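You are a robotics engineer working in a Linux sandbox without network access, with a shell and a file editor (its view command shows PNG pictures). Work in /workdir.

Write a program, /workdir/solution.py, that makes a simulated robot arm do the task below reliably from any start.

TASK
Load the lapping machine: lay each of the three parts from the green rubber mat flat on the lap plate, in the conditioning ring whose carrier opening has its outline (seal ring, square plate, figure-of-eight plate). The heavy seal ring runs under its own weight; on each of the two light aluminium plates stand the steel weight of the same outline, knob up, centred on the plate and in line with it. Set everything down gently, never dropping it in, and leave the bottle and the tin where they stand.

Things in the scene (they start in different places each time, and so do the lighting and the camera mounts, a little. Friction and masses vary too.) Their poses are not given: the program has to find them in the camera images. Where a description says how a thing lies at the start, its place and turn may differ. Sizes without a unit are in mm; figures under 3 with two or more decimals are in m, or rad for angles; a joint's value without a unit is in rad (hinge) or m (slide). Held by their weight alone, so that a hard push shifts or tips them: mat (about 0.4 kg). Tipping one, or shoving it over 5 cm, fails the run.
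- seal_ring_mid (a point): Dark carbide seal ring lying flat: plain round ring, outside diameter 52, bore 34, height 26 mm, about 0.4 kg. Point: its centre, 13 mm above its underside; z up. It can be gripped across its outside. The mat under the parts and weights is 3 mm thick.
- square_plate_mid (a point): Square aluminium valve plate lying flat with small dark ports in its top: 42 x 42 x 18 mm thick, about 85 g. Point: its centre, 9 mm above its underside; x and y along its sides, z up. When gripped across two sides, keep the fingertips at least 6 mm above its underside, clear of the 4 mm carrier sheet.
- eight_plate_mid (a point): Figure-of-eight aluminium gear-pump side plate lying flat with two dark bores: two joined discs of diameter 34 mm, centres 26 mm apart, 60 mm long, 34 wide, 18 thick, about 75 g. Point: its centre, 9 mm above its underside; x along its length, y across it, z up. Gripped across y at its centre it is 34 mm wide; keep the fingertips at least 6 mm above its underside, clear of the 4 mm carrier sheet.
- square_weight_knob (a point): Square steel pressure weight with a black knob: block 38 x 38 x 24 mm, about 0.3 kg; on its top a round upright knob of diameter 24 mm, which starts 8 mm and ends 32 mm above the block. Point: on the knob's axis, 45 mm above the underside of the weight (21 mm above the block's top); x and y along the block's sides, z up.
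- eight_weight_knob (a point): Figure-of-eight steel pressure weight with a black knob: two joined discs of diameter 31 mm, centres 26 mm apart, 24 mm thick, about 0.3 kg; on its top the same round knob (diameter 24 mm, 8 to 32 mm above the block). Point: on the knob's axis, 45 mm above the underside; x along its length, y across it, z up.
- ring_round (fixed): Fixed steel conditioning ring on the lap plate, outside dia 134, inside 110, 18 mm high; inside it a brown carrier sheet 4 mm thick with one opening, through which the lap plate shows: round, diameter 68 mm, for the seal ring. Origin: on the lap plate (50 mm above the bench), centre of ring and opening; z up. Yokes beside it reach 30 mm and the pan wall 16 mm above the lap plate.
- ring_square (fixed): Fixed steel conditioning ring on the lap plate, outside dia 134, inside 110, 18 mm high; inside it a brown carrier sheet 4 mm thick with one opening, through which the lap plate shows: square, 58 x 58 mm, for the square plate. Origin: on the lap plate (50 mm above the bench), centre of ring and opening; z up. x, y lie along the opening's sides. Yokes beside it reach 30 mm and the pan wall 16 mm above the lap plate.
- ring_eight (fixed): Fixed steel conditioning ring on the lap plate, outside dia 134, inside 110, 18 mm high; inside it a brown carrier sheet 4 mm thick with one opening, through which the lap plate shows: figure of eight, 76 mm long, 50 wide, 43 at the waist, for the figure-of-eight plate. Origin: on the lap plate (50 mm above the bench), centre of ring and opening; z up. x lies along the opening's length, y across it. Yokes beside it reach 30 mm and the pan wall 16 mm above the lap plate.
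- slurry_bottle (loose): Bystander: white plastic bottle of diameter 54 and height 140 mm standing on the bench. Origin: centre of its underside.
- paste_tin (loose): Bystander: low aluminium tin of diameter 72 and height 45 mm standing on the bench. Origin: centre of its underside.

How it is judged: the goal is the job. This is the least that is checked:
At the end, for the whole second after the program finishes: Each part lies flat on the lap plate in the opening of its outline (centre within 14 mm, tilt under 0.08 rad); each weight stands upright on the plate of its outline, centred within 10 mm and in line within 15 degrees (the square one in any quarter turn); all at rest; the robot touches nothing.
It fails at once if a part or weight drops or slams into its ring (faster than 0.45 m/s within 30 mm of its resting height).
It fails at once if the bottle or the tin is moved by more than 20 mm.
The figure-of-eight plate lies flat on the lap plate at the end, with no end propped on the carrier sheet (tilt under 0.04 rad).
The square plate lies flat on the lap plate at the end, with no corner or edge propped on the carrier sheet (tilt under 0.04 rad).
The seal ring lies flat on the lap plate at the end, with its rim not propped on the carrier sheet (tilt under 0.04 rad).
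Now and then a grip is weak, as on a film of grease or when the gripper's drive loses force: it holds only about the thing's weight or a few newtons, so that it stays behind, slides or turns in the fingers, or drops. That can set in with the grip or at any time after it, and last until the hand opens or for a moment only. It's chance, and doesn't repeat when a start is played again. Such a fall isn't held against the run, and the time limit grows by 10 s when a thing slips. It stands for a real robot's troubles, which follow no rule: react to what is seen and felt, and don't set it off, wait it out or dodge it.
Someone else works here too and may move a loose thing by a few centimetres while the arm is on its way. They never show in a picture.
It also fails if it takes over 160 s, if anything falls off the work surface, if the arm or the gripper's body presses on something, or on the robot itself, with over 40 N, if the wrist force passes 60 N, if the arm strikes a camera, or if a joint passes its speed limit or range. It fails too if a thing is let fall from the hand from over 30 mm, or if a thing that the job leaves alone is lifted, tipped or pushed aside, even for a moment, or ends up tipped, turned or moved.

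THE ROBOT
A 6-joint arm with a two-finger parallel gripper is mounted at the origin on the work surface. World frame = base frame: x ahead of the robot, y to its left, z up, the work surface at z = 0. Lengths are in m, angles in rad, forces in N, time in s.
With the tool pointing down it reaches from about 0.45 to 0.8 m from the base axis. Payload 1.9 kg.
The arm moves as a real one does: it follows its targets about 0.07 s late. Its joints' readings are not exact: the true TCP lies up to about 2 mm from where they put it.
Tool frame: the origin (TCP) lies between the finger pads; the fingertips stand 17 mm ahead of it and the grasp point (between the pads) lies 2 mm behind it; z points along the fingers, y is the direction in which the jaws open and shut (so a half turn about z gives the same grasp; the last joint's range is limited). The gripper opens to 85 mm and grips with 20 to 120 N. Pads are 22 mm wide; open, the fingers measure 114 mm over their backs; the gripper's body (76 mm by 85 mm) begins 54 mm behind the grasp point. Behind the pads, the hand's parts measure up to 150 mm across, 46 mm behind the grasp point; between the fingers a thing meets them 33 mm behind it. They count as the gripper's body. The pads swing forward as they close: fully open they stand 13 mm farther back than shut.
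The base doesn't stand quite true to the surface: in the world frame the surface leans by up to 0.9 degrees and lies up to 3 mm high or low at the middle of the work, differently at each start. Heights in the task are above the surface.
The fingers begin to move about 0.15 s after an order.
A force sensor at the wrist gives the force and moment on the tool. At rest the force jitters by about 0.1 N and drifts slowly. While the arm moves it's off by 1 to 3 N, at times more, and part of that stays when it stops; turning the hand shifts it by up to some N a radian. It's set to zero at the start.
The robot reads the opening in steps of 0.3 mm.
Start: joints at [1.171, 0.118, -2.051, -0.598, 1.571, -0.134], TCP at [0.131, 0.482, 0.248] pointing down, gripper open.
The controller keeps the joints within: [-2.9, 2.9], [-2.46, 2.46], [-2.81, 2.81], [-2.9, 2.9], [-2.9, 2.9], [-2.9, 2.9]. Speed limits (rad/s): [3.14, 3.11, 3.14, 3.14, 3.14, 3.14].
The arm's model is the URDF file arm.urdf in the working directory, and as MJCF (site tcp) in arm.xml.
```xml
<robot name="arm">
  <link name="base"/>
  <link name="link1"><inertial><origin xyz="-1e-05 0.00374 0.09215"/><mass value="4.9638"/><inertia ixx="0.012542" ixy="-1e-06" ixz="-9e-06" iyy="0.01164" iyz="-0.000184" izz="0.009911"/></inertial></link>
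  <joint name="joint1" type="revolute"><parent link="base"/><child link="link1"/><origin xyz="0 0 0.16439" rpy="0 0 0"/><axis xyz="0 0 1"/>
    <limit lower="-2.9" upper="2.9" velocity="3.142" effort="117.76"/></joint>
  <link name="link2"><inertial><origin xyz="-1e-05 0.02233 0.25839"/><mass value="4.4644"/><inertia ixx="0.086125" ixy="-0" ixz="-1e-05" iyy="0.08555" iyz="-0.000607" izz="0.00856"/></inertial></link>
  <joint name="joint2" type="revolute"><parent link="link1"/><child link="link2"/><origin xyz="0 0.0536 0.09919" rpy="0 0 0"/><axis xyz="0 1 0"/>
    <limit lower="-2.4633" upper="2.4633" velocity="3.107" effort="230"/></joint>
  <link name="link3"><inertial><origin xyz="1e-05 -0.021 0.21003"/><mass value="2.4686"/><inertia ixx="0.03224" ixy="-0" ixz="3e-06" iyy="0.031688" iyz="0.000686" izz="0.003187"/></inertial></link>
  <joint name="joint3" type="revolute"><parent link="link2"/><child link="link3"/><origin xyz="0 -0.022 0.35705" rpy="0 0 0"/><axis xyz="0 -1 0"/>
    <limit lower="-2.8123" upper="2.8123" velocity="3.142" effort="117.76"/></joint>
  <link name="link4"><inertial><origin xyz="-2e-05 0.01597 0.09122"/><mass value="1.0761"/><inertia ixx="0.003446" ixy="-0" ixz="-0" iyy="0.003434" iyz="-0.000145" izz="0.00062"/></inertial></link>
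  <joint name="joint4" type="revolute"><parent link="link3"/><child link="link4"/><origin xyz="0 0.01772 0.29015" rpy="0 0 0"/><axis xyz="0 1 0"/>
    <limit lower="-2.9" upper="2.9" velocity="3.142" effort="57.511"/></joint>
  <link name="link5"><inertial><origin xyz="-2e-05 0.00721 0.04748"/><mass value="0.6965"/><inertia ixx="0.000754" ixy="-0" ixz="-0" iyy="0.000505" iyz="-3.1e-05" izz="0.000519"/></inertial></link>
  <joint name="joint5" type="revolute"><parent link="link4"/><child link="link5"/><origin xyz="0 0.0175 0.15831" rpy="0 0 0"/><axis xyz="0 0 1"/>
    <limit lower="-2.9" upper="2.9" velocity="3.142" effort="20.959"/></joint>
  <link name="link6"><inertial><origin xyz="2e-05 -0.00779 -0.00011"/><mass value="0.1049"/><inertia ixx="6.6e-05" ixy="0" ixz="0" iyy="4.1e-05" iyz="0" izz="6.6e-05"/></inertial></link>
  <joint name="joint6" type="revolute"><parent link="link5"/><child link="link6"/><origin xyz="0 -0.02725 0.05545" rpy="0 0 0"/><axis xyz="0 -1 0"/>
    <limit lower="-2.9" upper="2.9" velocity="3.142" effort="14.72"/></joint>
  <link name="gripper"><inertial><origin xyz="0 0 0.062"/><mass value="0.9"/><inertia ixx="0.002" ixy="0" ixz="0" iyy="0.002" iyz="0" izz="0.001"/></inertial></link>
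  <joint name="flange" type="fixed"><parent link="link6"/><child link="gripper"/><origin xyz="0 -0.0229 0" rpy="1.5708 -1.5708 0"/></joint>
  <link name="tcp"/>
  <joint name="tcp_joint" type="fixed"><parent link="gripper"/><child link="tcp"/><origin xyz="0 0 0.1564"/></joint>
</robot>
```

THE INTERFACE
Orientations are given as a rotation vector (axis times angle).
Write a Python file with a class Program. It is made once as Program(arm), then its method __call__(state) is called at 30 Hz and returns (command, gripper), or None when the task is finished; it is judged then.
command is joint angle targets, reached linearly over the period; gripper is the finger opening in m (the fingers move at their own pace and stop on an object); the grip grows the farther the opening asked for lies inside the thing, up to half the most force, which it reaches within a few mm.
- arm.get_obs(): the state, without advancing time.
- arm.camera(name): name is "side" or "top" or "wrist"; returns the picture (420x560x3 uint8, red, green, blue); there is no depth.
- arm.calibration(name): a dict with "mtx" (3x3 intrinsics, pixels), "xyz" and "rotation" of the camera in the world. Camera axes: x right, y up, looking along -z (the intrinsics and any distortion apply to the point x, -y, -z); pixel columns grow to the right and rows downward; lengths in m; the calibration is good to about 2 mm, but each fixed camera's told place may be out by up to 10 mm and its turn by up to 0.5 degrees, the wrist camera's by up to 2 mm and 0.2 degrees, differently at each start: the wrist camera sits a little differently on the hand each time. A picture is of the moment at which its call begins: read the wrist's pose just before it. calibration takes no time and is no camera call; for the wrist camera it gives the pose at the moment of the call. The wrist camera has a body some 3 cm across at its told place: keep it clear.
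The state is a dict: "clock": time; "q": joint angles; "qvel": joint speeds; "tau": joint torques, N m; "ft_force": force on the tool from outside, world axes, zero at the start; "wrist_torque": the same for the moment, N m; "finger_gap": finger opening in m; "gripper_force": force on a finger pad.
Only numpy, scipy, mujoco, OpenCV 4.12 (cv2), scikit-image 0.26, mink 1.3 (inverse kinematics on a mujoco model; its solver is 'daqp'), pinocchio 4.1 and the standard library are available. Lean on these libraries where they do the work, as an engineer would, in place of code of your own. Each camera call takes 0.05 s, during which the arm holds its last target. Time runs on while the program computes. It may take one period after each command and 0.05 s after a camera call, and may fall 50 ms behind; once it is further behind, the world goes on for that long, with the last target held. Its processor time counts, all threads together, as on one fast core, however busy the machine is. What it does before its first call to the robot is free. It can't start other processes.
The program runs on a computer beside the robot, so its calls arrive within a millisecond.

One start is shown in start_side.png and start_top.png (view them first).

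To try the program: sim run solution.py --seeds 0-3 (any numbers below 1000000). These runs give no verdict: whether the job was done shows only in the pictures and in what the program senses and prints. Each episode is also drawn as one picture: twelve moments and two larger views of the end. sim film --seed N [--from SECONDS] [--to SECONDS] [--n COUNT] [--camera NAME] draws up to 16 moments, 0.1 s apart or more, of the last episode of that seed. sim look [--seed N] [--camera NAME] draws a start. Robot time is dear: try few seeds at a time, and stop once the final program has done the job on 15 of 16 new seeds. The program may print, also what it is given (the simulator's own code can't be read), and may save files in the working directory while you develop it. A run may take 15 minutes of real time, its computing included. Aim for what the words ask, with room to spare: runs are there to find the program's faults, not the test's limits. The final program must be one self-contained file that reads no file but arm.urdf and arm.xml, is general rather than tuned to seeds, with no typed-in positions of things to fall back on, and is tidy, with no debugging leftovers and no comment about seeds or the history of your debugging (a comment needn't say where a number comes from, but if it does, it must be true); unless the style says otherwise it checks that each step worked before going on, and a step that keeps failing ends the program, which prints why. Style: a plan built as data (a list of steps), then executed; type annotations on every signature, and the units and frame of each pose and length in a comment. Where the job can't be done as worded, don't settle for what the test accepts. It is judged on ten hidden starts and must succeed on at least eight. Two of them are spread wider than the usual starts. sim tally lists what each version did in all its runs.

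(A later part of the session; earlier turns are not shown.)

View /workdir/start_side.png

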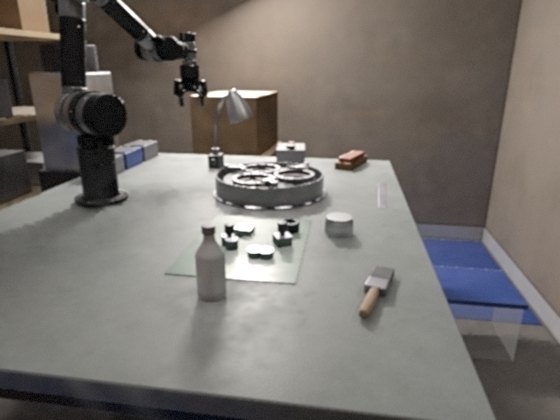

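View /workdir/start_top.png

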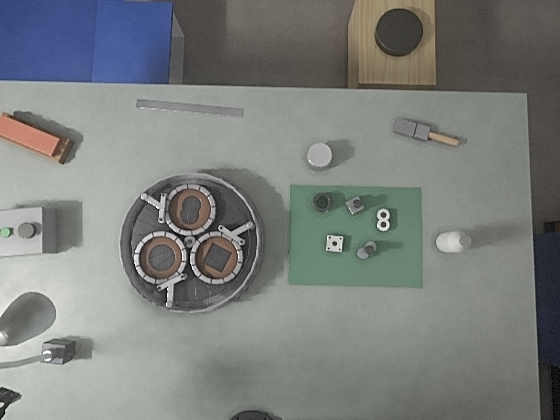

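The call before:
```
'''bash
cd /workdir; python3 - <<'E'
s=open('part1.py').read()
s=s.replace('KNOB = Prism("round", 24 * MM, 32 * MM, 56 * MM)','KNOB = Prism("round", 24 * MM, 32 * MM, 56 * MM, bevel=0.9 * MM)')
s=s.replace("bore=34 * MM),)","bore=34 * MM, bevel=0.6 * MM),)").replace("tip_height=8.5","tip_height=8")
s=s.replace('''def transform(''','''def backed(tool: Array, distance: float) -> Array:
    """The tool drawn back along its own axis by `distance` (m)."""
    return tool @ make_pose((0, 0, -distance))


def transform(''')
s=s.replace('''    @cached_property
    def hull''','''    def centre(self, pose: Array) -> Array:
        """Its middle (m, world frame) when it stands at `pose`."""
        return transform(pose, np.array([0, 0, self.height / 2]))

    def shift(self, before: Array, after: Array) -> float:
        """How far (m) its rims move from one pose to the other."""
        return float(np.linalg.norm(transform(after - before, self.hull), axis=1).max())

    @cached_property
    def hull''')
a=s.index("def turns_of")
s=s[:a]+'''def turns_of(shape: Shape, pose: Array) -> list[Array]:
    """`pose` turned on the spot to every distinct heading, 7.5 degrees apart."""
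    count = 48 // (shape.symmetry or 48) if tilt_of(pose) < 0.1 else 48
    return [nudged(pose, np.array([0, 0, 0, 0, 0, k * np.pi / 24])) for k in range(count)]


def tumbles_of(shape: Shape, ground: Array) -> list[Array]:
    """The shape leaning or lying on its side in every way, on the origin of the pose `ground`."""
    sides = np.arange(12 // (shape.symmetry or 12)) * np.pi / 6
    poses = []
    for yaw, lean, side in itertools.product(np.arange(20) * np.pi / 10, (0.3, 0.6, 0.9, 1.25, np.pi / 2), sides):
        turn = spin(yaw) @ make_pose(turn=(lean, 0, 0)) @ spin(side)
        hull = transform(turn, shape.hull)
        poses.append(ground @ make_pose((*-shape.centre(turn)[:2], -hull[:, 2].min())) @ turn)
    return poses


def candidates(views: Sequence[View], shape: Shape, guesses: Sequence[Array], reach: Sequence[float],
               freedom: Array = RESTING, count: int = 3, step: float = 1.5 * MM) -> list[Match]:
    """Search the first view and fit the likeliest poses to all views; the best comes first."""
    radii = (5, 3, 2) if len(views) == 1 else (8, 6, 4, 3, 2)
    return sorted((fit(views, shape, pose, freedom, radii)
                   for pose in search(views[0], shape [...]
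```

```text
seed 4: ran (112.08 s, 3.52 s of it while the program computed)
  peaks (forces smoothed over 0.04 s; joint_speed as a share of its limit): {'wrist_N': 10.03, 'joint_speed': 0.58}
  printed:
    tag 469034
      note pan 0.58
      note round ring 0.79
      note square ring 0.73
      note eight ring 0.78
      note square plate 0.82
      note figure-of-eight plate 0.88
      note seal ring 0.58
      note square weight 0.67
      note figure-of-eight weight 0.70
      note bottle 0.62
      note tin 0.52
       15.0 track v7 square plate True s=0.76 vis=0.78 [0.  0.8] 
       15.0 track v7 figure-of-eight weight True s=0.52 vis=0.80 [0.  1.2] 
       17.3 touch True sunk 6.4 of 15 [-5.3  4.6  9.8]
       18.0 track v8 bottle True s=0.69 vis=1.00 [-0.2  0.8] 
       18.0 track v8 tin True s=0.51 vis=1.00 [ 0.1 -0.1] 
       18.0 grasp seal ring open 70 room 25.0 pitch 0.0
       18.0 grasp seal ring open 70 room 25.0 pitch 0.0
       19.5 track v9 seal ring True s=0.53 vis=1.00 [ 0.3 -0.6] 
       19.5 track v9 square plate True s=0.78 vis=1.00 [ 0.4 -1. ] 
       19.5 track v9 figure-of-eight plate True s=0.78 vis=1.00 [-0.3 -0.9] 
       19.5 track v9 square weight True s=0.61 vis=1.00 [ 0.4 -0.8] 
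       20.5 track v10 seal ring True s=0.45 vis=1.00 [ 0.  -0.3] 
       20.5 track v10 square plate True s=0.71 vis=1.00 [-0.1 -0. ] 
       22.5 held v11 seal ring True s=0.52 shift 0.9 [-0.  -0.4  0.6] [0.  0.4 0. ]
       25.6 held v12 seal ring True s=0.53 shift 0.5 [-0.  -0.4  0.2] [ 0.  -0.2 -0. ]
       27.5 touch True sunk 8.4 of 11 [-1.5  0.4  3.5]
       28.9 track v13 seal ring True s=0.52 vis=1.00 [1.3 0.7] 
     28.9 s: the seal ring is 1.5 mm and 0.0 degrees off its seat
       28.9 track v14 bottle True s=0.63 vis=1.00 [ 0.2 -0.3] 
       28.9 track v14 tin True s=0.51 vis=1.00 [-0.1  0.2] 
       28.9 grasp square plate open 60 room 25.0 pitch 0.0
       28.9 grasp square plate open 60 room 25.0 pitch 0.0
       30.8 track v15 square plate True s=0.76 vis=1.00 [-0.7  0.7] 
       30.8 track v15 figure-of-eight weight True s=0.53 vis=0.90 [-0.3 -0.8] 
       31.9 track v16 square plate True s=0.66 vis=1.00 [-0.3 -0.1] 
       33.7 held v17 square plate True s=0.76 shift 1.9 [-0.  -0.3  1.4] [-0.   1.2 -0. ]
       36.4 held v18 square plate True s=0.76 shift 1.0 [-0.  -0.3  0.8] [-0.   0.6  0. ]
       38.3 touch True sunk 7.5 of 11 [-2.   0.2  9.8]
       39.6 track v19 square plate True s=0.80 vis=1.00 [1.6 0.4] 
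       39.6 track v19 seal ring True s=0.52 vis=0.60 [ 0.4 -0.8] 
     39.6 s: the square plate is 1.6 mm and 0.0 degrees off its seat
       39.6 track v20 bottle True s=0.63 vis=1.00 [-0.   0.1] 
       39.6 track v20 tin True s=0.52 vis=1.00 [0.  0.1] 
       39.6 grasp figure-of-eight plate open 42 room 1.6 pitch 0.4
       39.6 grasp square weight open 42 room 25.0 pitch 0.0
       39.6 grasp figure-of-eight plate open 52 room 25.0 pitch 0.0
     39.6 s: moving the square weight to a free spot on the mat first
       39.6 grasp square weight open 42 room 25.0 pitch 0.0
       42.5 track v21 square weight True s=0.64 vis=1.00 [0.2 0.3] 
       42.5 track v21 figure-of-eight plate True s=0.81 vis=0.75 [1.  1.2] 
       43.4 track v22 square weight True s=0.57 vis=1.00 [-0.1 -0.1] 
       43.4 track v22 figure-of-eight plate True s=0.76 vis=0.65 [-0.4  0.1] 
       45.8 held v23 square weight True s=0.47 shift 8.1 [-0.  -0.2  5.5] [-0.   4.7 -0.4]
       47.6 touch False sunk 14.8 of 16 [-0.9  2.1  1.5]
     48.7 s: load figure-of-eight plate -> eight ring, attempt 1: the square weight did not come up as it was gripped
       48.7 track v24 bottle True s=0.60 vis=1.00 [-0.4  1.7] 
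       48.7 track v24 tin True s=0.51 vis=1.00 [ 0.1 -0.4] 
       48.7 grasp figure-of-eight plate open 42 room 2.4 pitch 0.4
       48.7 grasp square weight open 42 room 25.0 pitch 0.0
       48.7 grasp figure-of-eight plate open 52 room 25.0 pitch 0.0
     48.7 s: moving the square weight to a free spot on the mat first
       48.7 grasp square weight open 42 room 25.0 pitch 0.0
       49.7 track v25 square weight True s=0.63 vis=1.00 [ 0.7 -0.3] 
       49.7 track v25 figure-of-eight plate True s=0.82 vis=0.77 [ 0.4 -0.1] 
       50.6 track v26 square weight True s=0.58 vis=1.00 [-0.2 -0.2] 
       50.6 track v26 figure-of-eight plate True s=0.76 vis=0.65 [-0.4  0.1] 
       52.9 held v27 square weight True s=0.46 shift 5.1 [-0.   0.1  3.6] [-0.   2.9  0.3]
       54.0 held v28 square weight True s=0.54 shift 0.6 [-0.   0.2  0.2] [-0.  -0.1  0.9]
       55.7 touch True sunk 7.1 of 11 [-0.4  1.9  2.9]
       57.1 track v29 square weight True s=0.64 vis=1.00 [0.6 0.2] 
       57.1 track v29 figure-of-eight plate True s=0.80 vis=0.79 [-0.1  0.3] 
       57.1 grasp figure-of-eight plate open 52 room 21.8 pitch 0.0
       58.7 track v30 figure-of-eight plate True s=0.91 vis=1.00 [ 1.6 -1.1] 
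       58.7 track v30 square weight True s=0.58 vis=1.00 [ 1.4 -1.1] 
       59.8 track v31 figure-of-eight plate True s=0.83 vis=1.00 [-0.3  0.3] 
       59.8 track v31 square weight True s=0.57 vis=0.93 [-0.   0.2] 
       61.5 held v32 figure-of-eight plate True s=0.85 shift 1.2 [-0.  -0.4 -0.9] [-0.  -0.4 -0.1]
       65.9 held v33 figure-of-eight plate True s=0.84 shift 1.5 [ 0.  -0.4 -1. ] [-0.  -0.7 -0.1]
       68.0 touch True sunk 9.7 of 11 [-0.8  0.6  6.3]
       69.3 track v34 figure-of-eight plate True s=0.90 vis=1.00 [1.7 0.4] 
       69.3 track v34 square plate True s=0.70 vis=1.00 [-0.6  0.5] 
     69.3 s: the figure-of-eight plate is 1.7 mm and 0.3 degrees off its seat
       70.7 track v35 square plate True s=0.84 vis=1.00 [ 0.7 -0.4] 
       70.7 track v35 figure-of-eight plate True s=0.71 vis=1.00 [1.1 0. ] 
       70.7 track v35 seal ring True s=0.53 vis=1.00 [-0.7  0.1] 
       70.7 track v36 bottle True s=0.63 vis=1.00 [ 0.4 -1.7] 
       70.7 track v36 tin True s=0.52 vis=1.00 [-0.6  0.7] 
       70.7 grasp square weight open 42 room 25.0 pitch 0.0
       70.7 grasp square weight open 42 room 25.0 pitch 0.0
       73.7 track v37 square weight True s=0.64 vis=1.00 [-1.3  0.9] 
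       74.6 track v38 square weight True s=0.59 vis=1.00 [-0.2 -0.1] 
       76.9 held v39 square weight True s=0.50 shift 6.6 [-0.  -0.1  4.7] [ 0.   3.7 -0.1]
       78.7 touch False sunk 14.9 of 16 [-0.8  2.1  1.8]
     79.9 s: load square weight -> square plate, attempt 1: the square weight did not come up as it was gripped
       82.8 recognise [40, 41, 42] square weight True 0.71 [ 547.3 -382.6    7.4]
     82.8 s: found the square weight, tilted by 0 degrees
       82.8 track v43 bottle True s=0.61 vis=1.00 [-0.   0.1] 
       82.8 track v43 tin True s=0.51 vis=1.00 [ 0.7 -0.7] 
       82.8 grasp square weight open 42 room 25.0 pitch 0.0
       82.8 grasp square weight open 42 room 25.0 pitch 0.0
       84.2 track v44 square weight True s=0.62 vis=1.00 [-0.5  0.1] 
       85.1 track v45 square weight True s=0.59 vis=1.00 [-0.1 -0.2] 
       87.4 held v46 square weight True s=0.48 shift 3.6 [-0.   0.2  2.6] [-0.   1.9  0.4]
       91.1 held v47 square weight True s=0.51 shift 1.1 [ 0.  -0.1 -0.6] [-0.  -0.8 -0.7]
       93.0 touch True sunk 7.8 of 11 [-0.7  0.6  3.3]
       94.3 track v48 square weight True s=0.53 vis=1.00 [1.1 0.6] 
       94.3 track v48 seal ring True s=0.54 vis=1.00 [0.2 0. ] 
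     94.3 s: the square weight is 1.3 mm and 0.7 degrees off its seat
       95.5 track v49 figure-of-eight plate True s=0.90 vis=1.00 [-0.9 -0.1] 
       95.5 track v49 square weight True s=0.54 vis=1.00 [-0.   0.5] 
       95.5 track v50 bottle True s=0.63 vis=1.00 [ 0.1 -0. ] 
       95.5 track v50 tin True s=0.50 vis=1.00 [ 0.1 -0.1] 
       95.5 grasp figure-of-eight weight open 42 room 25.0 pitch 0.0
       95.5 grasp figure-of-eight weight open 42 room 25.0 pitch 0.0
       98.1 track v51 figure-of-eight weight True s=0.61 vis=1.00 [ 0.4 -1. ] 
       99.0 track v52 figure-of-eight weight True s=0.53 vis=0.99 [-0.1  0. ] 
      101.3 held v53 figure-of-eight weight True s=0.37 shift 3.9 [-0.  -0.2  3.1] [-0.   1.7 -1.8]
      105.0 held v54 figure-of-eight weight True s=0.50 shift 1.2 [-0.  -0.8  0.7] [ 0.  -0.2  0.5]
      107.0 touch True sunk 8.0 of 11 [-1.  -0.1  3.2]
      108.3 track v55 figure-of-eight weight True s=0.55 vis=1.00 [0.7 1.6] 
      108.3 track v55 seal ring True s=0.53 vis=0.66 [-2.1  1. ] 
    108.3 s: the figure-of-eight weight is 1.8 mm and 0.6 degrees off its seat
      109.5 track v56 square weight True s=0.66 vis=1.00 [-0.2 -0.2] 
      109.5 track v56 seal ring True s=0.53 vis=1.00 [ 0.9 -0.5] 
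      110.5 track v57 seal ring True s=0.55 vis=1.00 [0.2 1. ] 
      110.5 track v57 figure-of-eight weight True s=0.65 vis=1.00 [ 0.8 -0.1] 
    110.5 s: the machine is loaded
    bench [-0.5 -0.2  4.6] mount [-0.3 -0.7 -1.6] top [ 8.1 -4.   0. ]
seed 4 drawn, picture: /workdir/pics/film_16_4.png
1 run
```

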